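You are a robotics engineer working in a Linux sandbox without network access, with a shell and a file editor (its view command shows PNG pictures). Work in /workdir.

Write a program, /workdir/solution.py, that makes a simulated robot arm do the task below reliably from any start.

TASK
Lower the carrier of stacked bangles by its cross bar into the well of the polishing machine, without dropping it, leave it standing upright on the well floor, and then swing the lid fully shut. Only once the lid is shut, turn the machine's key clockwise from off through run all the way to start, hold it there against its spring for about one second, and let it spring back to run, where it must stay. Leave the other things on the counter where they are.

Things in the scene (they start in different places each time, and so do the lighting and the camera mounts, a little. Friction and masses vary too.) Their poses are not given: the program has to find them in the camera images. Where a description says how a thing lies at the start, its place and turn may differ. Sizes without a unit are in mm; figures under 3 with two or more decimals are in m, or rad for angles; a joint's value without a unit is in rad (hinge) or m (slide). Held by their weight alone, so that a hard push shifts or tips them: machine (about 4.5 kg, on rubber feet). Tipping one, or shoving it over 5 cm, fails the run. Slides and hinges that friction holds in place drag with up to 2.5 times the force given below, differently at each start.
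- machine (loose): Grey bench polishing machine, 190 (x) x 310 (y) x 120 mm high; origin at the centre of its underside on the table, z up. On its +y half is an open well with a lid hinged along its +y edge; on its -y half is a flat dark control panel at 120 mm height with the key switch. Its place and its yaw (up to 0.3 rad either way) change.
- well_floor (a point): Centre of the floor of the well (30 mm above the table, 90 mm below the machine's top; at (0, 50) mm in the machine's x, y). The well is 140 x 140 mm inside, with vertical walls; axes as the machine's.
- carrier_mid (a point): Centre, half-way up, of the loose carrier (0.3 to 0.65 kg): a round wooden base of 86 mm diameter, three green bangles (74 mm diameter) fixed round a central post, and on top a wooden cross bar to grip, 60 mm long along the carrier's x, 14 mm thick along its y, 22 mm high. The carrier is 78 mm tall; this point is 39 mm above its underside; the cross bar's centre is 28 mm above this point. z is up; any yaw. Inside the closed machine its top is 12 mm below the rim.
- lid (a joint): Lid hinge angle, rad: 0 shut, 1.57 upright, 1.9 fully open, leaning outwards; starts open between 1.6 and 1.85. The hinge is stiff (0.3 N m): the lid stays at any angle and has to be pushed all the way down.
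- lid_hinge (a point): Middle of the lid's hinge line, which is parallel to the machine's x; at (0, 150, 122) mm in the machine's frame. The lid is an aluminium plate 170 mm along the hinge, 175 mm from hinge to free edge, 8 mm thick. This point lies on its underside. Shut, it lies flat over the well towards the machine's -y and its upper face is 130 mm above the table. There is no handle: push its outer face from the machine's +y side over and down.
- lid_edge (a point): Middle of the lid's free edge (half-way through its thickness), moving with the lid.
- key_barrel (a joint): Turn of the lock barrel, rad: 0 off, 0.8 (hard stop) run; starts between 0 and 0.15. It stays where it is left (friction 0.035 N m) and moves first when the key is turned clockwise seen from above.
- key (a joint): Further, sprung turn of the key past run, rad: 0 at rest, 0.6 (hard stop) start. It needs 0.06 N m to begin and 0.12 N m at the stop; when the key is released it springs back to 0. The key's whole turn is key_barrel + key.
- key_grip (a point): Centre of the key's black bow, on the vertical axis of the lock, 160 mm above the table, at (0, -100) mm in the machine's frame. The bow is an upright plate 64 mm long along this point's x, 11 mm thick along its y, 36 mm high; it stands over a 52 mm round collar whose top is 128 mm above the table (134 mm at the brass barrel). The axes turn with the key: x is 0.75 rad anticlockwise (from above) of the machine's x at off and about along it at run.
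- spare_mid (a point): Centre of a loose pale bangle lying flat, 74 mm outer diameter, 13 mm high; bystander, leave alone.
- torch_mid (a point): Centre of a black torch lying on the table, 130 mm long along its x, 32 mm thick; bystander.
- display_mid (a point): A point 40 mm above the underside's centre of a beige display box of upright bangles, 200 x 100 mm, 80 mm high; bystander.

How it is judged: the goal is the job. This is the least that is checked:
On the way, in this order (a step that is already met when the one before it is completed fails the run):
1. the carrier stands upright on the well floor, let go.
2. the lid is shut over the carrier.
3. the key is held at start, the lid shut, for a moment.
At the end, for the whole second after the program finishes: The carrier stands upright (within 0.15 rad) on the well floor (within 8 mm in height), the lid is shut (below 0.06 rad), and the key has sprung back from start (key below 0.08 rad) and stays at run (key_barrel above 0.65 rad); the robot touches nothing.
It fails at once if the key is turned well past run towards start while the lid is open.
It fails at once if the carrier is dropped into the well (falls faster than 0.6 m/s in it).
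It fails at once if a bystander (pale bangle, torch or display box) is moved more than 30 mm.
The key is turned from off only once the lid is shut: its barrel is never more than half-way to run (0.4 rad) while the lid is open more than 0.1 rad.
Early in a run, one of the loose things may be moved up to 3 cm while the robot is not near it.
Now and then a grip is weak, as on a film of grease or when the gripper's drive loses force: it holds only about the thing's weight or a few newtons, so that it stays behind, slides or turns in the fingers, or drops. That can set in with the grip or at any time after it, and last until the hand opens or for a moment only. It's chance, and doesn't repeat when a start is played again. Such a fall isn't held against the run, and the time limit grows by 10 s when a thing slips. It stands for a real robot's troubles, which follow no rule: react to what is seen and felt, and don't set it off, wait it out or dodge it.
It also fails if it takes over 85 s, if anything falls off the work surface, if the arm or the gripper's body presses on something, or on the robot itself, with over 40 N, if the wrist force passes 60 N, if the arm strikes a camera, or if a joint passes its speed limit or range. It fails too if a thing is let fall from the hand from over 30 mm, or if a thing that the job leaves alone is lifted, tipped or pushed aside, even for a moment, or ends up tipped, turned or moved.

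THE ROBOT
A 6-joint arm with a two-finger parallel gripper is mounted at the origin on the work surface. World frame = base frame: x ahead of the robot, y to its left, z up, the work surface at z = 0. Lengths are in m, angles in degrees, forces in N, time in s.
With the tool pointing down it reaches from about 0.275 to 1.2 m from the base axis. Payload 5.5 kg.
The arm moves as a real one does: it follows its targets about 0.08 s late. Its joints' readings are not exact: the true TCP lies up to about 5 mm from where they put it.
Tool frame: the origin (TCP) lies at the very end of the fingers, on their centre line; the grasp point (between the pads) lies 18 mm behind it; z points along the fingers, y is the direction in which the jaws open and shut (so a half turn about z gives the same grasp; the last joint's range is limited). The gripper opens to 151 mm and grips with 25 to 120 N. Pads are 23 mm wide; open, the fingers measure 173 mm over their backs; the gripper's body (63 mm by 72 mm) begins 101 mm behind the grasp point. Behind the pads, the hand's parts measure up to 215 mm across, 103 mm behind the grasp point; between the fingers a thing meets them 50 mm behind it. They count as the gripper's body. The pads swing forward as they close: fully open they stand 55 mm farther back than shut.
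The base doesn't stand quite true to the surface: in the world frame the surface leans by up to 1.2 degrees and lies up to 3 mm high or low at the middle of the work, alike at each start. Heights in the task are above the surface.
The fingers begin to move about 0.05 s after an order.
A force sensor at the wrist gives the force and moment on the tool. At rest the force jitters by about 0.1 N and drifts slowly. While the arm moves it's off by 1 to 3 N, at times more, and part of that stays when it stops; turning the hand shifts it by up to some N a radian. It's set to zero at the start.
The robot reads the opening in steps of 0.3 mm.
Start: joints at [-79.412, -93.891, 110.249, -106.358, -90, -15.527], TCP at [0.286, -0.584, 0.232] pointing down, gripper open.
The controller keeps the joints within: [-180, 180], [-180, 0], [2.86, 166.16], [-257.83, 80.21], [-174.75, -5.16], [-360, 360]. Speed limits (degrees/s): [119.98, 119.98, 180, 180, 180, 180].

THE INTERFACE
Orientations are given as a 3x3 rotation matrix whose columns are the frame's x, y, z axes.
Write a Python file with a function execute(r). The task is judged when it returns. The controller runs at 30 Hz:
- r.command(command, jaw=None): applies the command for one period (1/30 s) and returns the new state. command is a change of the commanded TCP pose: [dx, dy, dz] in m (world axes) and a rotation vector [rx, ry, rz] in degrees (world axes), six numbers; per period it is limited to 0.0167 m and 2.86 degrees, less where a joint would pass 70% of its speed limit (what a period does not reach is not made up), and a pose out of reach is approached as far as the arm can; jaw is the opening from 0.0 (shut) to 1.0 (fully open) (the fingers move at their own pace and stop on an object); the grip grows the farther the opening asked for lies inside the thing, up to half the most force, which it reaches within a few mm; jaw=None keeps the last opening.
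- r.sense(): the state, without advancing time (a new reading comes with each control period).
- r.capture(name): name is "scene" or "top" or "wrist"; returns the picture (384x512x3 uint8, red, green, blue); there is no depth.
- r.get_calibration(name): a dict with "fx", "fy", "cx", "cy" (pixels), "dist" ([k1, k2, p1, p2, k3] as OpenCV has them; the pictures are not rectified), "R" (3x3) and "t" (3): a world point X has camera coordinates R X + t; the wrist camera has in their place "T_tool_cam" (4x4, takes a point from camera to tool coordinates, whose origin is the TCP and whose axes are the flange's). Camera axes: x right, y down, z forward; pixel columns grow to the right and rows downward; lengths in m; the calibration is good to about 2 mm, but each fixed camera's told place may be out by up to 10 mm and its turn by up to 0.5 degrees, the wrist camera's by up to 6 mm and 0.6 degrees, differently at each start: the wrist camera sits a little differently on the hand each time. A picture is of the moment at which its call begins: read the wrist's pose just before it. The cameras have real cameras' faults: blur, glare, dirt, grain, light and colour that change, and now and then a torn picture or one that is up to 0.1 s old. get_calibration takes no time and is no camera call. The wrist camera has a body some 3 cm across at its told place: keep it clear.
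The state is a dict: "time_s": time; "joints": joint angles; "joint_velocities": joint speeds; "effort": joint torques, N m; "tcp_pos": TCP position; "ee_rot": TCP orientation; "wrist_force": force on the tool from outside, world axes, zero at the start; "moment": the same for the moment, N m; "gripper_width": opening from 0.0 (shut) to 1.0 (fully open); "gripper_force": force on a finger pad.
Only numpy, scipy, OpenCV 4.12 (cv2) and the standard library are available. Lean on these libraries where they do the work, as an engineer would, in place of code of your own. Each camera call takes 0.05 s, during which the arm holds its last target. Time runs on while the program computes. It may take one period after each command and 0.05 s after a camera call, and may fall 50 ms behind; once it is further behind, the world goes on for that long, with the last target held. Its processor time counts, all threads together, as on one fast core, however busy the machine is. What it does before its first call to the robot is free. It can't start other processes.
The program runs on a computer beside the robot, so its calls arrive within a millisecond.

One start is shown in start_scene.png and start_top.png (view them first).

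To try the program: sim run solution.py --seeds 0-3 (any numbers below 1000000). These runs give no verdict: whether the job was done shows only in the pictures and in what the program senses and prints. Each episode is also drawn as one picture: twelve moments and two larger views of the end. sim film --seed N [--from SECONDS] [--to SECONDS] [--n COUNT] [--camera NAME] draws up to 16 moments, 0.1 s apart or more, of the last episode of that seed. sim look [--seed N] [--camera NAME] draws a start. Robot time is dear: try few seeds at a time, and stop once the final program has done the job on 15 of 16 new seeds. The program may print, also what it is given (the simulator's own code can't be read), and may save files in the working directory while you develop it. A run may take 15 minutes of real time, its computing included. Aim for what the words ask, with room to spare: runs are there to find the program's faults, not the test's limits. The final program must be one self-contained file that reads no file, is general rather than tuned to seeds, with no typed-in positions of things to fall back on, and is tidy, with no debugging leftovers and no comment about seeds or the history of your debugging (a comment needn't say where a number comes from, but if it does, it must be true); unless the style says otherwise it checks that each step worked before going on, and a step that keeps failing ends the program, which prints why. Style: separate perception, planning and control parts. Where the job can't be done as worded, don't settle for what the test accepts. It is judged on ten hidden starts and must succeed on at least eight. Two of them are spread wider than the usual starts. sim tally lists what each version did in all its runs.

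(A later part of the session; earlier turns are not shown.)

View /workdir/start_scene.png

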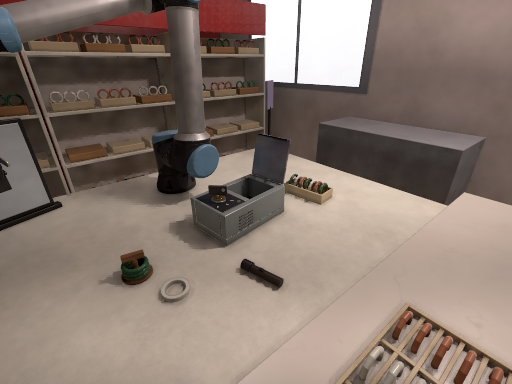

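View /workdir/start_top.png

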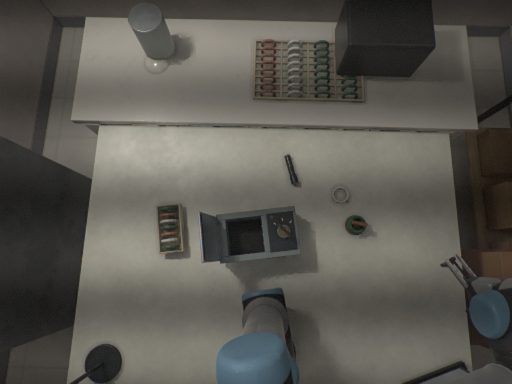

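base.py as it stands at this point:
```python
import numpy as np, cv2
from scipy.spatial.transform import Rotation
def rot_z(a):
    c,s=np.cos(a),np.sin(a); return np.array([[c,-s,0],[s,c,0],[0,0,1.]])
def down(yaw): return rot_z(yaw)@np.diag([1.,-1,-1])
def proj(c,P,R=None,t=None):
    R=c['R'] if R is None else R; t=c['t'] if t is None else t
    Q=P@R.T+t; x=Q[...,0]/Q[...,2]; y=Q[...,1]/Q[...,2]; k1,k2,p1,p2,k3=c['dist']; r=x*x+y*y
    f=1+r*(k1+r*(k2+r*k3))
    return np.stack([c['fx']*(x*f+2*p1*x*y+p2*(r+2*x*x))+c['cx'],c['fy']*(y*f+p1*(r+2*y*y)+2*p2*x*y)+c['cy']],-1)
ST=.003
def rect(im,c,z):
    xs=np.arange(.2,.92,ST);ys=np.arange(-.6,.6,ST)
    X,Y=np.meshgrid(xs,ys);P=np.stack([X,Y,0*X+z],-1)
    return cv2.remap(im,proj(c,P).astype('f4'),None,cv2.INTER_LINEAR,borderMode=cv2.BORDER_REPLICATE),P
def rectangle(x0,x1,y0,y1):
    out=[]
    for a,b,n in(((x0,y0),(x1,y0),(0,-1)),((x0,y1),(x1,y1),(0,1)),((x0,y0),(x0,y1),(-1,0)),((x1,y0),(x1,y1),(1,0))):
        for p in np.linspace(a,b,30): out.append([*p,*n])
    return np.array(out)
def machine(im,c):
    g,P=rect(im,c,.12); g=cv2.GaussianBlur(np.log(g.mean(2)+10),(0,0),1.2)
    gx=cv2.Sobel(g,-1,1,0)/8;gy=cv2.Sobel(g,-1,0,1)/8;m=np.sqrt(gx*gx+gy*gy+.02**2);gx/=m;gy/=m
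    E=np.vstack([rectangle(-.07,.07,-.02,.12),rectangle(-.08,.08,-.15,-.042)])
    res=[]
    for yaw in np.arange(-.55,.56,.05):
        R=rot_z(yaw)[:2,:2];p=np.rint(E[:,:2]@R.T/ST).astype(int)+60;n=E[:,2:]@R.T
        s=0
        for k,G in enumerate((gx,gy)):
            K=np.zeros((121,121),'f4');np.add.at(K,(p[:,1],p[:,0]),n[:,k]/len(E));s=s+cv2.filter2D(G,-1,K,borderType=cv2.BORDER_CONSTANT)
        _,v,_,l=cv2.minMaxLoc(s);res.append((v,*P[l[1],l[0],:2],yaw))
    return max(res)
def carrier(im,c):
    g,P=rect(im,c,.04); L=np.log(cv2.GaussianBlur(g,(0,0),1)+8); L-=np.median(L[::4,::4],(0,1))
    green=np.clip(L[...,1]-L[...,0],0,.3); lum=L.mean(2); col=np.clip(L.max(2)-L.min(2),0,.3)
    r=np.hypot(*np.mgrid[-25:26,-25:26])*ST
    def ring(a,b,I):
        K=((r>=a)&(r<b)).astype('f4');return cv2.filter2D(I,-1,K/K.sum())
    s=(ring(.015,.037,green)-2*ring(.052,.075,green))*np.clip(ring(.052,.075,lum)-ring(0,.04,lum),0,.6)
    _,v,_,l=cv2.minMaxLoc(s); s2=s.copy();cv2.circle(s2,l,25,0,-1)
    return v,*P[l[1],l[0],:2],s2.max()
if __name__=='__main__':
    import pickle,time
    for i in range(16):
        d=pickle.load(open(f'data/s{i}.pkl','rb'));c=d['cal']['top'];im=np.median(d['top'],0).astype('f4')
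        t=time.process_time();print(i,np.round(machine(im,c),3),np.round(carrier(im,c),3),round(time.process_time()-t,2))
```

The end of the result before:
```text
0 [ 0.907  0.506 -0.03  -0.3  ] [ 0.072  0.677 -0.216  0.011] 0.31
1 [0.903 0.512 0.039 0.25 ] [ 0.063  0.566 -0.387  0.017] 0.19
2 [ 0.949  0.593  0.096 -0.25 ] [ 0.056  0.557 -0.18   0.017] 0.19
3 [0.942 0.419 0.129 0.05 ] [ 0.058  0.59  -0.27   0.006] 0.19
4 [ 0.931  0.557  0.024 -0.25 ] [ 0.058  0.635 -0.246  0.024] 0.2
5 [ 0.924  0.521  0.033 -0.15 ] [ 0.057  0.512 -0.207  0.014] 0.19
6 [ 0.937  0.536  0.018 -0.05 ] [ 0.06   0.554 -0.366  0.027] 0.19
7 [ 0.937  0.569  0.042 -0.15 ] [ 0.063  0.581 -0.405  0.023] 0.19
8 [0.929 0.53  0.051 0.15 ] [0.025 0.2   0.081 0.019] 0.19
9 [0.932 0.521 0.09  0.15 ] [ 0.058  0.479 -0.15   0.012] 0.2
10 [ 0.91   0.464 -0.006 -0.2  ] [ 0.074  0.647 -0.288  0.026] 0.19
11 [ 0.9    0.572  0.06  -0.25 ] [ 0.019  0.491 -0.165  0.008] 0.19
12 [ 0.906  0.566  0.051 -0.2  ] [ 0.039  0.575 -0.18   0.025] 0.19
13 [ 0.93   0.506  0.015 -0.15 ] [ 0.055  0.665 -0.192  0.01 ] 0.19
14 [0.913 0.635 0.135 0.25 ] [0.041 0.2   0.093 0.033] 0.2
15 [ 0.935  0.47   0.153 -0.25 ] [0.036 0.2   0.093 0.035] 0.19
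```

```bash
cd /workdir; sed -i 's/green=np.clip(L\[...,1\]-L\[...,0\],0,.3)/green=np.clip(L[...,1]-np.maximum(L[...,0],L[...,2]),0,.2)/' base.py; python3 base.py
python3 - <<'E'
s=open('/workdir/base.py').read().split("if __name__")[0]
s+='''
import pickle
def execute(r):
    st=r.sense(); cur=[st['tcp_pos'].copy(),np.arctan2(st['ee_rot'][1,0],st['ee_rot'][0,0])]
    d={'cal':{n:r.get_calibration(n) for n in ('scene','top','wrist')},'views':[]}
    def snap(tag):
        for i in range(6): r.command([0]*6)
        s=r.sense(); d['views'].append((tag,s,[r.capture('wrist') for i in range(3)],r.capture('scene'),r.capture('top')))
        print(tag,round(s['time_s'],1),(s['tcp_pos']-cur[0]).round(4),s['wrist_force'].round(1),s['moment'].round(3))
    def move(p,yaw,jaw=None):
        dp=np.array(p)-cur[0];da=yaw-cur[1]
        n=int(30*max(1.5*np.linalg.norm(dp)/.4,1.5*abs(da)/1.3,.6))
        u=np.linspace(0,1,n+1);u=np.diff(3*u*u-2*u**3)
        for k in u: r.command([*(dp*k),0,0,np.degrees(da*k)],jaw)
        cur[:]=[np.array(p),yaw]
    snap('start')
    im=np.median([r.capture('top') for i in range(3)],0).astype('f4')
    _,mx,my,ma=machine(im,d['cal']['top']);_,cx,cy,_=carrier(im,d['cal']['top'])
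    d['coarse']=(mx,my,ma,cx,cy)
    M=lambda x,y,z: rot_z(ma)@[x,y,z]+[mx,my,0]
    move(cur[0]+[0,0,.1],cur[1],0.3)
    move(M(-.04,-.02,.33),ma);snap('m0')
    move(M(0,-.06,.28),ma-np.pi/2,0.);snap('m1')
    move(M(0,-.1,.22),ma-np.pi/2+.75,0.3);snap('k')
    move([cx,cy-.04,.22],-np.pi/2);snap('c0')
    move([cx-.03,cy-.02,.20],-.3);snap('c1')
    k=int(abs(d['cal']['top']['t'][0])*1e6)
    pickle.dump(d,open(f'data/v_{k}.pkl','wb')); print(k)
'''
open('/workdir/p2.py','w').write(s)
E
time sim run p2.py --seeds 8-9
```

```text
0 [ 0.907  0.506 -0.03  -0.3  ] [ 0.055  0.677 -0.216  0.004] 0.31
1 [0.903 0.512 0.039 0.25 ] [ 0.051  0.566 -0.387  0.003] 0.19
2 [ 0.949  0.593  0.096 -0.25 ] [ 0.051  0.557 -0.18   0.011] 0.19
3 [0.942 0.419 0.129 0.05 ] [ 0.046  0.59  -0.267  0.004] 0.2
4 [ 0.931  0.557  0.024 -0.25 ] [ 0.049  0.635 -0.246  0.017] 0.19
5 [ 0.924  0.521  0.033 -0.15 ] [ 0.049  0.512 -0.204  0.004] 0.19
6 [ 0.937  0.536  0.018 -0.05 ] [ 0.045  0.554 -0.366  0.012] 0.19
7 [ 0.937  0.569  0.042 -0.15 ] [ 0.053  0.581 -0.405  0.012] 0.2
8 [0.929 0.53  0.051 0.15 ] [ 0.018  0.437 -0.273  0.006] 0.2
9 [0.932 0.521 0.09  0.15 ] [ 0.043  0.479 -0.147  0.006] 0.2
10 [ 0.91   0.464 -0.006 -0.2  ] [ 0.058  0.647 -0.288  0.012] 0.2
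11 [ 0.9    0.572  0.06  -0.25 ] [ 0.011  0.488 -0.162  0.004] 0.2
12 [ 0.906  0.566  0.051 -0.2  ] [ 0.03   0.575 -0.18   0.008] 0.19
13 [ 0.93   0.506  0.015 -0.15 ] [ 0.045  0.662 -0.189  0.002] 0.2
14 [0.913 0.635 0.135 0.25 ] [ 0.026  0.539 -0.354  0.009] 0.2
15 [ 0.935  0.47   0.153 -0.25 ] [ 0.032  0.47  -0.369  0.008] 0.2
seed 8: ran (12.47 s, 0.18 s of it while the program computed)
  peaks (forces smoothed over 0.04 s; joint_speed as a share of its limit): {'wrist_N': 2.33, 'joint_speed': 0.46}
  printed:
    start 0.2 [-0.  0. -0.] [ 0.1 -0.1  0. ] [-0.002  0.001  0.004]
    m0 4.0 [-0.      0.0001 -0.    ] [ 1.1  0.3 -0. ] [-0.015  0.002 -0.007]
    m1 6.2 [-0. -0. -0.] [-0.1  0.3 -0.1] [-0.019  0.01   0.004]
    k 7.5 [-0.     -0.     -0.0001] [ 0.4 -0.2  0.1] [-0.015  0.003 -0.002]
    c0 9.0 [-0.0001 -0.0001 -0.    ] [ 0.1  0.8 -0.1] [-0.014  0.004  0.009]
    c1 10.9 [-0.  0. -0.] [1.  0.1 0.1] [-0.004  0.002 -0.012]
    96876
seed 9: ran (12.57 s, 0.18 s of it while the program computed)
  peaks (forces smoothed over 0.04 s; joint_speed as a share of its limit): {'wrist_N': 2.14, 'joint_speed': 0.46}
  printed:
    start 0.2 [ 0. -0.  0.] [-0. -0.  0.] [-0.001 -0.002 -0.003]
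    m0 4.1 [-0.  0. -0.] [-0.2  0.7 -0.2] [-0.026 -0.002 -0.008]
    m1 6.4 [-0. -0. -0.] [ 0.  -0.3 -0.4] [-0.024  0.001  0.004]
    k 7.7 [-0.     -0.     -0.0001] [-0.2 -0.1 -0.1] [-0.024  0.001  0.   ]
    c0 9.1 [-0.     -0.0001 -0.    ] [-0.3 -0.4 -0.3] [-0.019  0.011  0.001]
    c1 11.0 [-0.  0.  0.] [-0.1  0.3 -0.1] [-0.012  0.003 -0.002]
    85496
seed 8 drawn, picture: /workdir/pics/film_19_8.png
seed 9 drawn, picture: /workdir/pics/film_19_9.png
2 run

real	0m15.905s
user	0m0.026s
sys	0m0.000s
```

```bash
cd /workdir; cat > show.py <<'E'
import sys,pickle,numpy as np,cv2
rows=[]
for f in sys.argv[1:]:
    d=pickle.load(open(f,'rb'))
    ims=[v[2][0][...,::-1] for v in d['views']]
    rows+=[np.hstack(ims[:3]),np.hstack(ims[3:6])]
cv2.imwrite('m.png',np.vstack(rows))
E
python3 show.py data/v_96876.pkl data/v_85496.pkl
```

View /workdir/m.png

View /workdir/pics/film_19_9.png

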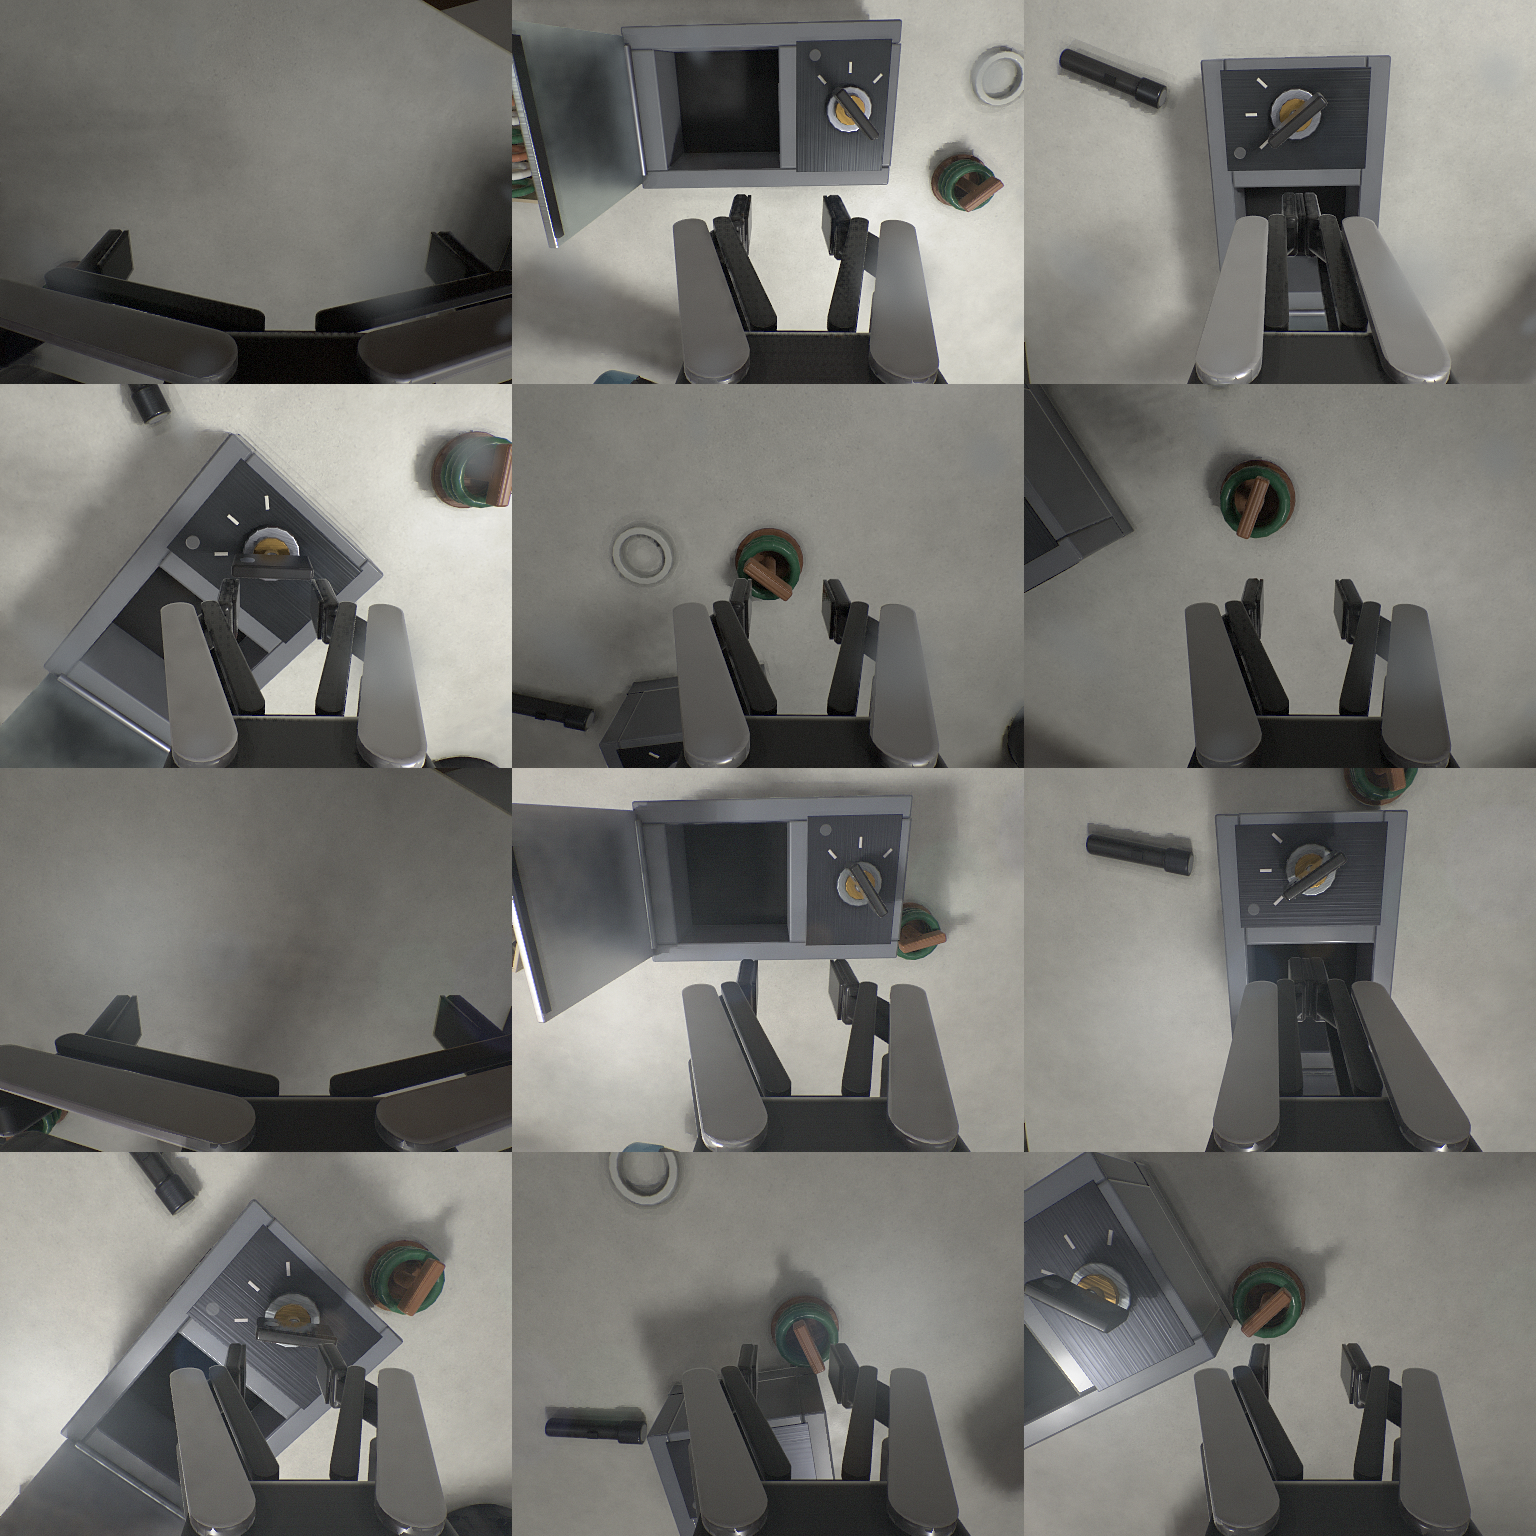

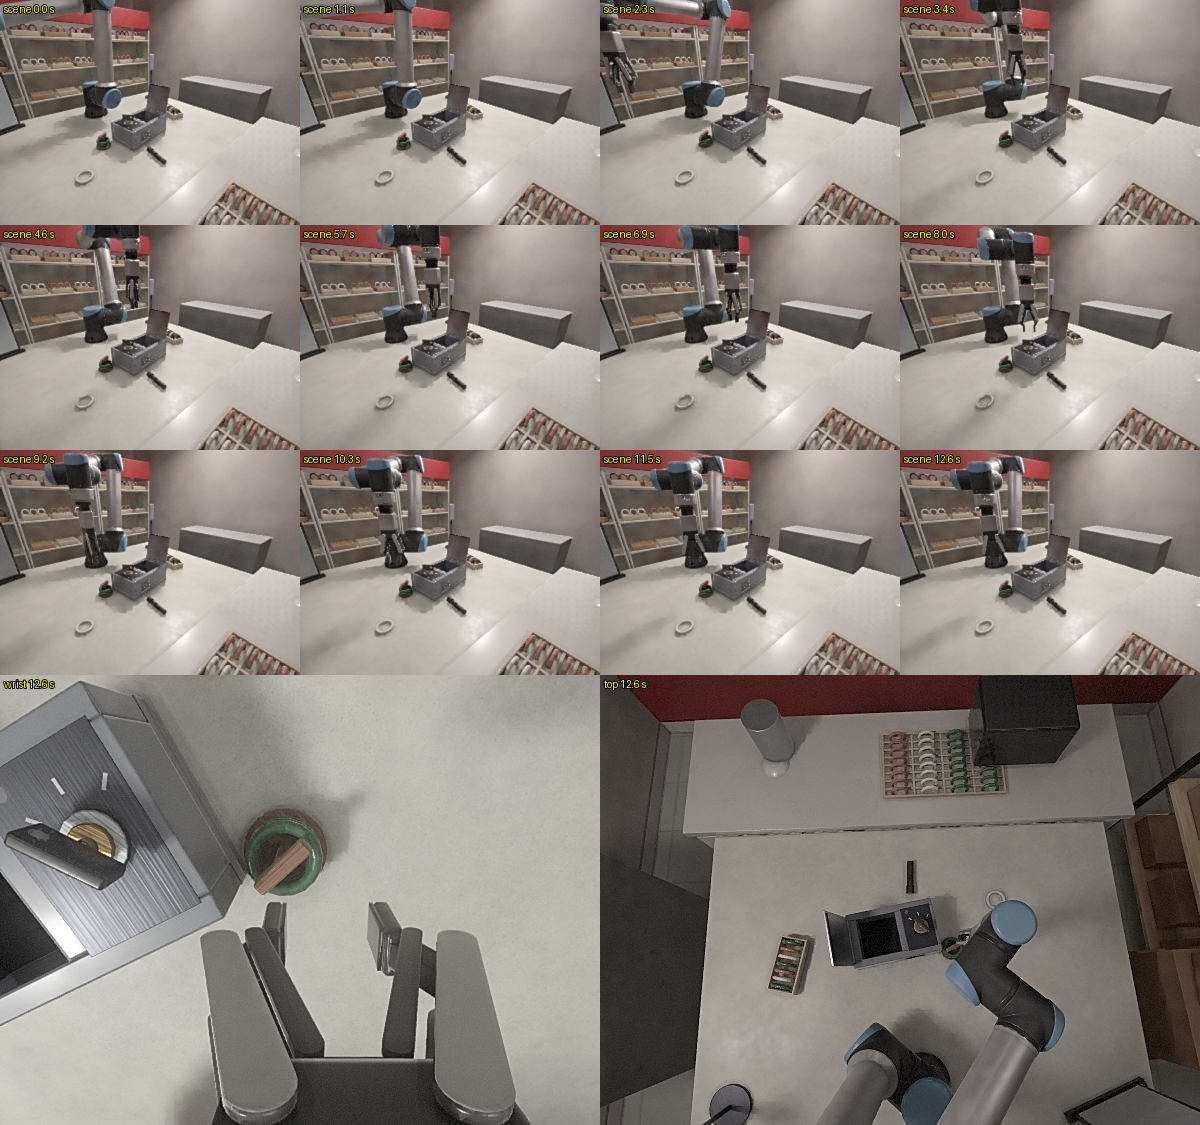

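```bash
cd /workdir; python3 - <<'E'
import pickle,numpy as np,cv2
a=pickle.load(open('data/v_96876.pkl','rb'));b=pickle.load(open('data/v_85496.pkl','rb'))
def c(d,i,x,y,w=64):
    im=np.mean(d['views'][i][2],0).astype('u1')[...,::-1]
    im=cv2.getRectSubPix(im,(2*w,2*w),(x,y));im=(255*(im/255.)**.7).astype('u1')
    return cv2.resize(im,(512,512),interpolation=cv2.INTER_CUBIC)
cv2.imwrite('m.png',np.vstack([np.hstack([c(a,3,470,85),c(a,4,258,180),c(a,5,232,115)]),np.hstack([c(b,3,405,125),c(b,5,245,150),c(b,5,60,140)]),np.hstack([c(a,1,338,108),c(a,2,272,115),c(b,2,288,105)])]))
E
```

View /workdir/m.png

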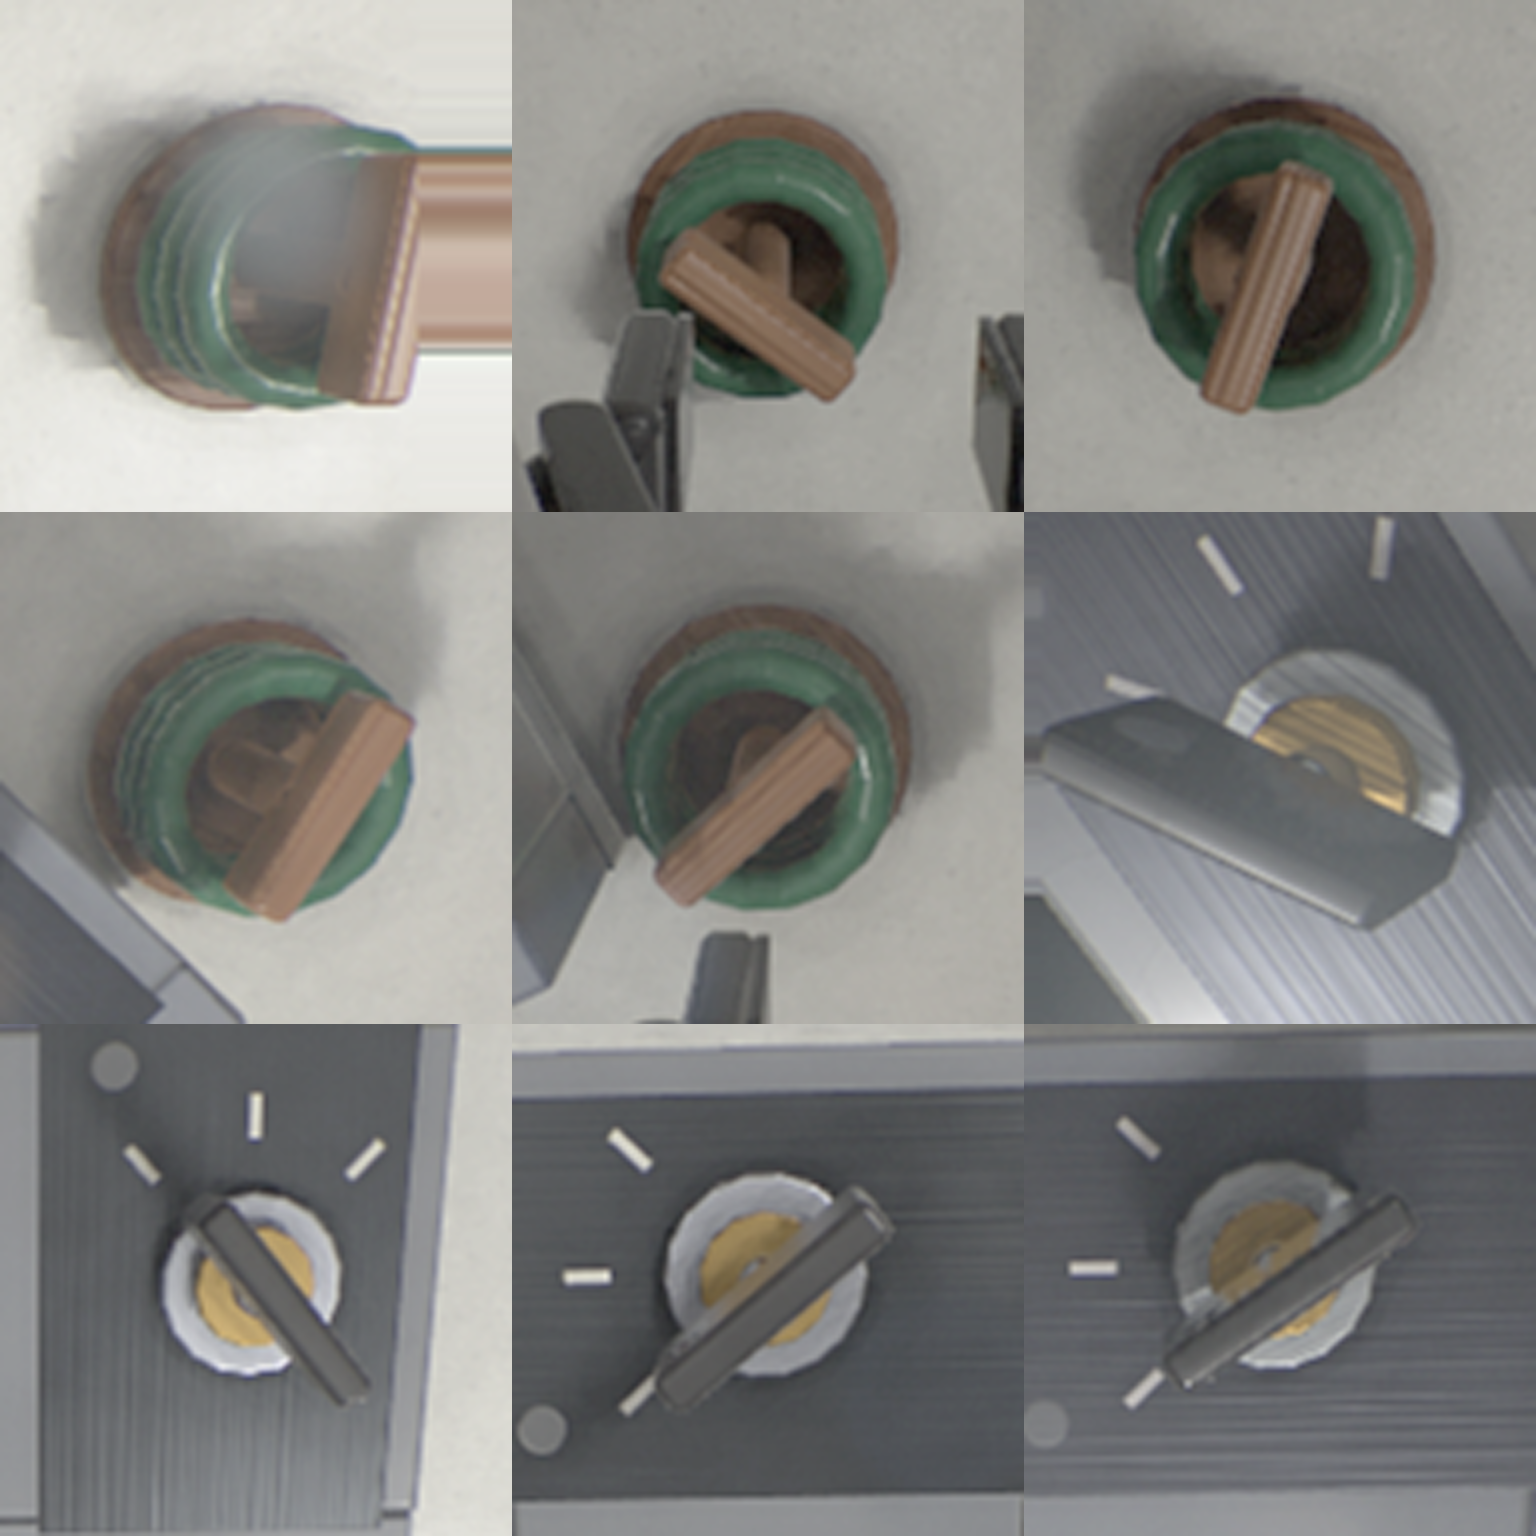

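```bash
cd /workdir; cat > part1.py <<'E'
"""Load the bangle carrier into the polishing machine, shut the lid and start it with the key.

Parts: geometry (sizes from the task), perception (edge models fitted to pictures),
planning (hand poses and paths), control (moves, guarded moves, grips) and the job's steps.
Units are m, rad, N and s. The hand always points down, so its pose is (x, y, z, yaw).
"""
from dataclasses import dataclass, replace

import cv2
import numpy as np
from scipy.optimize import least_squares
from scipy.spatial.transform import Rotation

cv2.setNumThreads(1)

# ====================================================================== geometry

MACHINE_HALF = np.array([0.095, 0.155])
MACHINE_TOP = 0.120
WELL_Y, WELL_HALF, WELL_FLOOR = 0.050, 0.070, 0.030
HINGE_Y, HINGE_Z = 0.150, 0.122
LID_LENGTH, LID_THICKNESS, LID_MOST_OPEN = 0.175, 0.008, 1.9
KEY_Y, BOW_BOTTOM, BOW_TOP, BOW_THICKNESS = -0.100, 0.142, 0.178, 0.011
KEY_OFF, KEY_RUN, KEY_START = 0.75, -0.05, -0.65      # the bow's yaw in the machine's frame
CARRIER_RADIUS, CARRIER_HEIGHT = 0.043, 0.078
BAR_BOTTOM, BAR_THICKNESS = 0.056, 0.014
JAW_SPAN, FINGER_HALF = 0.151, 0.0115


class StepFailed(Exception):
    """A step did not work and trying again will not help."""


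def rot_z(angle):
    c, s = np.cos(angle), np.sin(angle)
    return np.array([[c, -s, 0.0], [s, c, 0.0], [0.0, 0.0, 1.0]])


def nearest_turn(angle, reference, period=np.pi):
    """The angle, give or take whole periods, that lies nearest to the reference."""
    return angle + period * np.round((reference - angle) / period)


@dataclass(frozen=True)
class Pose:
    """Where a thing stands: the centre of its underside, its yaw and its slight lean."""
    pos: np.ndarray
    yaw: float = 0.0
    lean: tuple = (0.0, 0.0)

    @property
    def rot(self):
        return Rotation.from_rotvec([*self.lean, 0.0]).as_matrix() @ rot_z(self.yaw)

    def to_world(self, points):
        return np.asarray(points) @ self.rot.T + self.pos

    def to_local(self, points):
        return (np.asarray(points) - self.pos) @ self.rot

    def shifted(self, step):
        """This pose changed by (x, y, z, yaw, lean about x, lean about y)."""
        return Pose(self.pos + step[:3], self.yaw + step[3], tuple(self.lean + step[4:6]))


# ==================================================================== perception
# An edge model has one row for each point on an edge: x, y, the normal's x and y, the height
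# of the edge when the normal faces away from the camera and when it faces the camera, and the
# sign of the picture's change along the normal.

def box_edges(x_range, y_range, heights, sign, spacing):
    rows = []
    for axis, (ends, span) in enumerate(((x_range, y_range), (y_range, x_range))):
        count = max(2, round((span[1] - span[0]) / spacing))
        for end, outward in zip(ends, (-1.0, 1.0)):
            for along in np.linspace(*span, 2 * count + 1)[1::2]:
                row = (end, along, outward, 0.0) if axis == 0 else (along, end, 0.0, outward)
                rows.append([*row, *heights, sign])
    return np.array(rows)


def circle_edges(y, radius, heights, sign, count, outward=1.0):
    return np.array([[radius * np.cos(a), y + radius * np.sin(a),
                      outward * np.cos(a), outward * np.sin(a), *heights, sign]
                     for a in np.linspace(0, 2 * np.pi, count, endpoint=False)])


def machine_models():
    """Edges of the machine's top in brightness: (with the lid open, with the lid shut)."""
    top = (MACHINE_TOP, MACHINE_TOP)
    well = box_edges((-WELL_HALF, WELL_HALF), (WELL_Y - WELL_HALF, WELL_Y + WELL_HALF), top, 1, 0.008)
    panel = box_edges((-0.076, 0.076), (-0.145, -0.038), top, 1, 0.006)
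    collar = circle_edges(KEY_Y, 0.026, (0.128, 0.128), -1, 32)
    return np.vstack([well, panel, collar]), np.vstack([panel, collar])


def carrier_model():
    """Edges of the cross bar and of the stack of bangles, in redness."""
    half = BAR_THICKNESS / 2
    bar = box_edges((-0.03, 0.03), (-half, half), (CARRIER_HEIGHT, BAR_BOTTOM), -1, 0.003)
    stack = (0.044, 0.018)
    rings = np.vstack([circle_edges(0.0, 0.037, stack, 1, 48),
                       circle_edges(0.0, 0.024, stack, 1, 24, outward=-1.0)])
    return np.vstack([bar, rings[np.abs(rings[:, 1]) > 0.012]])


OPEN_MACHINE_EDGES, SHUT_MACHINE_EDGES = machine_models()
CARRIER_EDGES = carrier_model()


@dataclass(frozen=True)
class View:
    """A picture, with the lens and the pose (camera to world) that it was taken with."""
    image: np.ndarray
    lens: dict
    camera: np.ndarray
    clear: np.ndarray       # 1 where the hand does not hide the scene

    def project(self, points):
        local = (points - self.camera[:3, 3]) @ self.camera[:3, :3]
        x, y = local[..., 0] / local[..., 2], local[..., 1] / local[..., 2]
        k1, k2, p1, p2, k3 = self.lens["dist"]
        r2 = np.minimum(x * x + y * y, 1.5)
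        radial = 1 + r2 * (k1 + r2 * (k2 + r2 * k3))
        u = x * radial + 2 * p1 * x * y + p2 * (r2 + 2 * x * x)
        v = y * radial + 2 * p2 * x * y + p1 * (r2 + 2 * y * y)
        return np.stack([self.lens["fx"] * u + self.lens["cx"], self.lens["fy"] * v + self.lens["cy"]], -1)

    def remounted(self, step):
        return replace(self, camera=self.camera @ small_transform(step))

    def onto_plane(self, points, height):
        """Where the points appear to lie on a level plane."""
        eye = self.camera[:3, 3]
        return eye + (points - eye) * (height - eye[2]) / (points[..., 2:] - eye[2])


def small_transform(step):
    transform = np.eye(4)
    transform[:3, 3] = step[:3]
    transform[:3, :3] = Rotation.from_rotvec(step[3:]).as_matrix()
    return transform


def sample(image, pixels):
    return cv2.remap(image, pixels.astype(np.float32), None, cv2.INTER_LINEAR, borderMode=cv2.BORDER_REPLICATE)


def brightness(view):
    return np.log(view.image.mean(axis=2) + 10)


def redness(view):
    """Wood is positive, the green bangles are negative and grey is zero."""
    red, green = cv2.GaussianBlur(view.image, (0, 0), 0.7).transpose(2, 0, 1)[:2]
    balance = np.median((red[::4, ::4] + 5) / (green[::4, ::4] + 5))
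    return 2 * (red - balance * green) / (red + green + np.median(green[::4, ::4]))


def place_edges(model, pose, view):
    """The model's points and normals in the world, as seen from the view's camera."""
    eye = pose.to_local(view.camera[:3, 3])
    facing = np.sum((eye[:2] - model[:, :2]) * model[:, 2:4], axis=1) > 0
    points = np.c_[model[:, :2], np.where(facing, model[:, 5], model[:, 4])]
    return points, np.c_[model[:, 2:4], np.zeros(len(model))]


def plane_grid(centre, half_size, height, cell):
    """World points of a level grid; x runs along the columns and y down the rows."""
    nx, ny = np.ceil(np.broadcast_to(half_size, 2) / cell).astype(int)
    x, y = np.meshgrid(centre[0] + cell * np.arange(-nx, nx + 1), centre[1] + cell * np.arange(-ny, ny + 1))
    return np.stack([x, y, np.full_like(x, height)], -1)


def search(view, channel, model, guess, span, yaws, cell):
    """Best match of an edge model within span of the guess: (pose, score up to 1)."""
    height = guess.pos[2] + model[:, 4].mean()
    templates = []
    for yaw in yaws:
        pose = replace(guess, yaw=yaw)
        points, normals = place_edges(model, pose, view)
        offsets = (view.onto_plane(pose.to_world(points), height) - guess.pos)[:, :2]
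        templates.append((np.rint(offsets / cell).astype(int), (normals @ pose.rot.T)[:, :2] * model[:, 6:]))
    reach = max(np.abs(cells).max() for cells, _ in templates)
    grid = plane_grid(guess.pos, np.asarray(span) + reach * cell, height, cell)
    pixels = view.project(grid)
    flat = cv2.GaussianBlur(sample(channel(view), pixels), (0, 0), 1.2)
    slope = np.dstack([cv2.Sobel(flat, -1, 1, 0), cv2.Sobel(flat, -1, 0, 1)]) / 8
    slope *= (sample(view.clear, pixels) / np.hypot(np.linalg.norm(slope, axis=2), 0.02))[..., None]
    best = (guess, -1.0)
    for yaw, (cells, normals) in zip(yaws, templates):
        kernel = np.zeros((2 * reach + 1, 2 * reach + 1, 2), np.float32)
        np.add.at(kernel, (cells[:, 1] + reach, cells[:, 0] + reach), normals / len(model))
        _, score, _, (col, row) = cv2.minMaxLoc(cv2.matchTemplate(slope, kernel, cv2.TM_CCORR))
        if score > best[1]:
            best = (Pose(np.r_[grid[row + reach, col + reach, :2], guess.pos[2]], yaw, guess.lean), score)
    return best


def match_edges(view, picture, model, pose, reach):
    """Look along each model point's normal for its edge, up to reach pixels away.

    Returns the points that have one, the edges' pixels, the normals in the picture and the
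    number of points in sight.
    """
    points, normals = place_edges(model, pose, view)
    pixels = view.project(pose.to_world(points))
    along = view.project(pose.to_world(points + 0.001 * np.cross([0, 0, 1], normals))) - pixels
    along /= np.linalg.norm(along, axis=1, keepdims=True)
    across = np.c_[-along[:, 1], along[:, 0]]
    steps = np.arange(-reach - 1, reach + 1.01, 0.25)
    lines = pixels[:, None] + steps[:, None] * across[:, None]
    profile = np.mean([sample(picture, lines + side * along[:, None]) for side in (-1.5, 0, 1.5)], axis=0)
    rise = (profile[:, 8:] - profile[:, :-8]) * model[:, 6:]
    steps = steps[4:-4]
    peak = np.argmax(rise * np.exp(-0.5 * (steps / reach) ** 2), axis=1)
    in_sight = sample(view.clear, lines).min(axis=1) > 0.5
    found = in_sight & (rise[np.arange(len(peak)), peak] > 0.05)
    return points[found], (pixels + steps[peak, None] * across)[found], across[found], in_sight.sum()


def refine(views, channel, model, poses, pose_sigma, mount_sigma=0.0):
    """Fit one pose, and if asked the camera's mount, to the edges in the views.

    poses holds a first guess for each view. Returns the pose, the change of the mount and the
    share of the model's points in sight that lie on an edge in the worst view.
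    """
    sigma = np.r_[pose_sigma, np.broadcast_to(mount_sigma, 6)]
    free = sigma > 0
    pictures = [channel(view) for view in views]
    start, moved_views = poses[0], views

    def unpack(scaled):
        step = np.zeros(12)
        step[free] = scaled * sigma[free]
        return start.shifted(step[:6]), step[6:]

    def misses(scaled):
        pose, mount = unpack(scaled)
        return [np.sum((view.remounted(mount).project(pose.to_world(points)) - pixels) * across, axis=1)
                for view, (points, pixels, across, _) in zip(views, matches)]

    scaled = np.zeros(free.sum())
    for reach, tolerance in ((6, 2.0), (3, 0.7), (2, 0.5)):
        matches = [match_edges(view, picture, model, pose, reach)
                   for view, picture, pose in zip(moved_views, pictures, poses)]
        scaled = least_squares(lambda s: np.concatenate([*misses(s), 0.5 * s]), scaled, loss="soft_l1",
                               f_scale=tolerance, ftol=1e-3, max_nfev=12).x
        pose, mount = unpack(scaled)
        poses, moved_views = [pose] * len(views), [view.remounted(mount) for view in views]
    support = min(np.sum(np.abs(miss) < 1.5) / max(match[3], 0.4 * len(model))
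                  for miss, match in zip(misses(scaled), matches))
    return pose, mount, support
E
cat > t1.py <<'E'
from part1 import *
import pickle,sys,time
np.set_printoptions(precision=4,suppress=True)
def wv(d,i):
    tag,s,ims=d['views'][i][:3];T=np.eye(4);T[:3,:3]=s['ee_rot'];T[:3,3]=s['tcp_pos']
    cl=np.zeros((384,512),'f4');cl[3:186,3:-3]=1;cl[3:-3,3:140]=1;cl[3:-3,430:-3]=1
    return View(np.median(ims,0).astype('f4'),d['cal']['wrist'],T@d['cal']['wrist']['T_tool_cam'],cl)
out=[];o2=[]
for f in sys.argv[1:]:
    d=pickle.load(open(f,'rb'));mx,my,ma,cx,cy=d['coarse']
    vs=[wv(d,i) for i in range(6)]
    t=time.process_time()
    g=[search(v,brightness,OPEN_MACHINE_EDGES,Pose(np.r_[mx,my,0],ma),.05,ma+np.arange(-.12,.121,.03),.002) for v in vs[1:4]]
    print([x[1] for x in g],time.process_time()-t)
    for n in (2,3):
        t=time.process_time()
        p,m,s=refine(vs[1:1+n],brightness,OPEN_MACHINE_EDGES,[x[0] for x in g[:n]],[.03,.03,.008,.1,.015,.015],[.003]*3+[.005]*3)
        print(p,m,s,time.process_time()-t)
    for v in vs[1:3]:
        G=plane_grid([0,0],[.11,.17],.12,.0005);im=sample(v.image,v.remounted(m).project(p.to_world(G)))
        for e in OPEN_MACHINE_EDGES: cv2.circle(im,(int(round(e[0]/.0005+220)),int(round(e[1]/.0005+340))),1,(255,0,0),-1)
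        out.append(im[...,::-1])
    for v in vs[4:6]:
        v=v.remounted(m);t=time.process_time()
        z=p.to_world([*p.to_local([cx,cy,0])[:2],0])
        c,s=search(v,redness,CARRIER_EDGES,Pose(z),.05,np.arange(0,np.pi,.13),.0015)
        c2,_,s2=refine([v],redness,CARRIER_EDGES,[c],[.01,.01,0,.2,0,0]);print('car',c.pos,c.yaw,s,c2.pos,c2.yaw,s2,time.process_time()-t)
        im=cv2.resize(np.dstack([128+300*redness(v)]*3),None,fx=4,fy=4)
        uv=v.project(c2.to_world(place_edges(CARRIER_EDGES,c2,v)[0]))*4+1.5
        for u in uv: cv2.circle(im,tuple(np.rint(u).astype(int)),1,(0,0,255),-1)
        o2.append(cv2.getRectSubPix(im,(441,441),tuple(uv.mean(0))))
cv2.imwrite('m.png',np.vstack([np.hstack(out),np.hstack(o2)]))
E
python3 t1.py data/v_96876.pkl data/v_85496.pkl
```

View /workdir/m.png

```text
[0.9550018310546875, 0.652553915977478, 0.48461276292800903] 0.07700389899999993
Pose(pos=array([ 0.5229,  0.05  , -0.0057]), yaw=np.float64(0.17724657873806904), lean=(np.float64(0.0018750526990086993), np.float64(0.015196607662841576))) [ 0.0008 -0.0113 -0.0021 -0.0162 -0.0006 -0.001 ] 0.9578947368421052 0.028615161999999916
Pose(pos=array([ 0.5222,  0.0524, -0.0048]), yaw=np.float64(0.18770882753781826), lean=(np.float64(0.017065495287315727), np.float64(0.013738174653292443))) [ 0.0032 -0.0098 -0.002  -0.0149 -0.0042 -0.0179] 0.9157894736842105 0.0435158240000002
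car [ 0.4474 -0.2653 -0.0092] 2.08 0.33790913224220276 [ 0.4486 -0.2634 -0.0092] 1.8876458219045151 0.6521739130434783 0.04512119399999981
car [ 0.4504 -0.2638 -0.0092] 2.47 0.8141216039657593 [ 0.4503 -0.2644 -0.0092] 2.4882242214839687 0.9038461538461539 0.040898360999999994
[0.9460858702659607, 0.6791443824768066, 0.4267255663871765] 0.07724842899999995
Pose(pos=array([ 0.5057,  0.081 , -0.003 ]), yaw=np.float64(0.16953840887141974), lean=(np.float64(0.014002428947676242), np.float64(0.0062890443372775225))) [-0.0023 -0.0028 -0.0012 -0.0073 -0.003  -0.0008] 0.9424460431654677 0.029637403000000173
Pose(pos=array([ 0.5056,  0.0824, -0.0026]), yaw=np.float64(0.16586307042646967), lean=(np.float64(0.027829851429619235), np.float64(0.005411120470622899))) [ 0.0014 -0.0069 -0.0015 -0.017  -0.0109 -0.0018] 0.9136690647482014 0.047027417000000016
car [ 0.4535 -0.1363 -0.0088] 1.9500000000000002 0.35271209478378296 [ 0.4507 -0.1344 -0.0088] 2.0346438985672433 0.9130434782608695 0.04354035300000003
car [ 0.452  -0.1363 -0.0088] 2.08 0.7814933657646179 [ 0.4508 -0.1351 -0.0088] 2.0264184029625283 0.8064516129032258 0.04037877100000009
[ WARN:0@1.062] global loadsave.cpp:1063 imwrite_ Unsupported depth image for selected encoder is fallbacked to CV_8U.
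```

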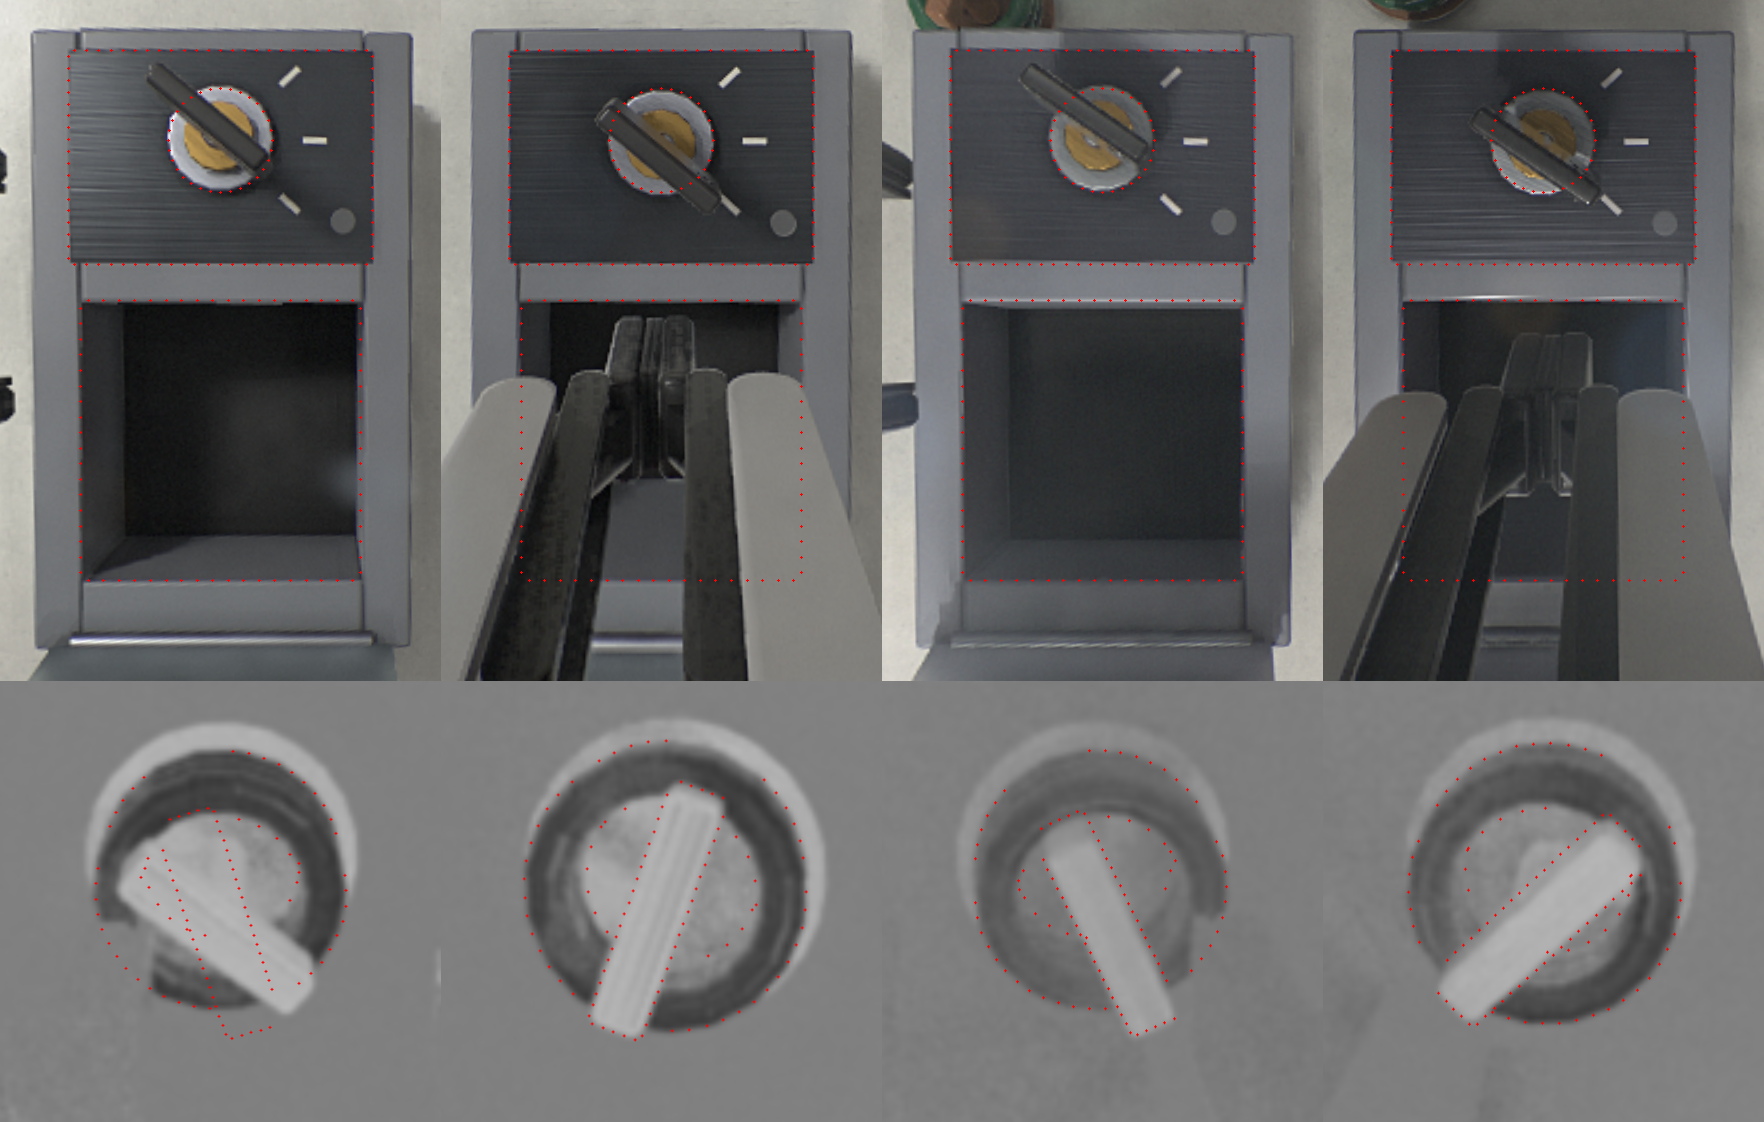

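```bash
cd /workdir; cat > t2.py <<'E'
from part1 import *
import pickle,sys,time
np.set_printoptions(precision=4,suppress=True,linewidth=200)
exec(open('t1.py').read().split('out=[]')[0])
for f in sys.argv[1:]:
  d=pickle.load(open(f,'rb'));mx,my,ma,cx,cy=d['coarse']
  vs=[wv(d,i) for i in range(1,4)]
  for ch in (brightness,lambda v:v.image.mean(2)/80):
    g=[search(v,brightness,OPEN_MACHINE_EDGES,Pose(np.r_[mx,my,0],ma),.05,ma+np.arange(-.12,.121,.03),.002) for v in vs]
    for v,(p0,_) in zip(vs,g):
        p,m,s=refine([v],ch,OPEN_MACHINE_EDGES,[p0],[.03,.03,.02,.1,.03,.03])
        pts,pix,ac,_=match_edges(v,ch(v),OPEN_MACHINE_EDGES,p,3)
        e=np.sum((pix-v.project(p.to_world(pts)))*ac,1)
        grp={'wx-':pts[:,0]==-.07,'wx+':pts[:,0]==.07,'wy-':abs(pts[:,1]+.02)<1e-6,'wy+':abs(pts[:,1]-.12)<1e-6,'px-':pts[:,0]==-.076,'px+':pts[:,0]==.076,'py-':pts[:,1]==-.145,'py+':pts[:,1]==-.038,'col':pts[:,2]>.125}
        print(p.to_world([0,-.1,.12]),round(p.yaw,4),np.array(p.lean),' '.join(f'{k}:{np.median(e[m]):.2f}' for k,m in grp.items() if m.any()))
    print(refine(vs[:2],ch,OPEN_MACHINE_EDGES,[x[0] for x in g[:2]],[.03,.03,.008,.1,.015,.015],[.003]*3+[.005]*3))
E
python3 t2.py data/v_96876.pkl data/v_85496.pkl
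```

```text
[ 0.5382 -0.0486  0.1159] 0.1791 [-0.0018 -0.0063] wx-:-0.38 wx+:-1.00 wy-:-0.88 wy+:0.50 px-:0.00 px+:0.00 py-:0.25 py+:-0.75 col:-0.75
[ 0.5419 -0.0435  0.1138] 0.17 [-0.0232  0.0038] px-:0.12 px+:0.00 py-:0.00 py+:0.00 col:-0.25
[ 0.5392 -0.0435  0.1131] 0.1687 [0.0019 0.0083] wx+:0.00 wy+:0.00 px+:0.12 py-:0.00 py+:-0.50 col:-0.25
(Pose(pos=array([ 0.5229,  0.05  , -0.0057]), yaw=np.float64(0.17724657873806904), lean=(np.float64(0.0018750526990086993), np.float64(0.015196607662841576))), array([ 0.0008, -0.0113, -0.0021, -0.0162, -0.0006, -0.001 ]), np.float64(0.9578947368421052))
[ 0.5382 -0.0487  0.1157] 0.1779 [0.0033 0.0012] wx-:-0.25 wx+:-1.00 wy-:-0.75 wy+:0.25 px-:0.00 px+:0.25 py-:0.00 py+:-0.75 col:-0.75
[ 0.5419 -0.0435  0.1137] 0.1704 [-0.022   0.0026] px-:0.00 px+:0.00 py-:0.00 py+:0.00 col:-0.25
[ 0.5392 -0.0435  0.1132] 0.1685 [0.0026 0.0059] wx+:0.00 wy+:0.00 px+:0.12 py-:0.00 py+:-0.50 col:-0.38
(Pose(pos=array([ 0.5225,  0.0503, -0.0054]), yaw=np.float64(0.1770625455482479), lean=(np.float64(0.004175067206521851), np.float64(0.019411462051853533))), array([ 0.0003, -0.0108, -0.0021, -0.0152,  0.0004, -0.0005]), np.float64(0.9661016949152542))
[ 0.5241 -0.0227  0.1159] 0.169 [ 0.0134 -0.0019] wx-:0.00 wx+:0.12 wy-:-1.00 wy+:0.12 px-:-0.12 px+:-0.25 py-:0.25 py+:-1.00 col:-0.50
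[ 0.5198 -0.0194  0.1142] 0.1722 [-0.0137  0.0131] wx-:0.37 wx+:1.00 wy-:-0.63 px-:0.12 px+:0.12 py-:0.00 py+:-0.75 col:-0.50
[ 0.5202 -0.0204  0.1151] 0.1652 [ 0.0061 -0.0063] wx+:0.00 wy-:-0.25 wy+:0.25 px+:0.00 py-:0.00 py+:-1.00 col:-0.50
(Pose(pos=array([ 0.5057,  0.081 , -0.003 ]), yaw=np.float64(0.16953840887141974), lean=(np.float64(0.014002428947676242), np.float64(0.0062890443372775225))), array([-0.0023, -0.0028, -0.0012, -0.0073, -0.003 , -0.0008]), np.float64(0.9424460431654677))
[ 0.5241 -0.0228  0.1158] 0.1684 [0.0173 0.0012] wx-:0.00 wx+:0.25 wy-:-1.00 wy+:0.00 px-:-0.25 px+:-0.25 py-:0.25 py+:-1.00 col:-0.63
[ 0.5198 -0.0194  0.1141] 0.1721 [-0.0158  0.0105] wx-:0.50 wx+:1.25 wy-:-0.50 px-:0.25 px+:0.25 py-:0.00 py+:-0.75 col:-0.50
[ 0.5201 -0.0204  0.1157] 0.1642 [ 0.0036 -0.0018] wx+:0.00 wy-:0.00 wy+:0.25 px+:0.12 py-:0.00 py+:-1.00 col:-0.75
(Pose(pos=array([ 0.5052,  0.081 , -0.0029]), yaw=np.float64(0.16920678600244074), lean=(np.float64(0.014905427836931983), np.float64(0.0111304221547417))), array([-0.0031, -0.0038, -0.0014, -0.0096, -0.001 , -0.0002]), np.float64(0.9424460431654677))
```

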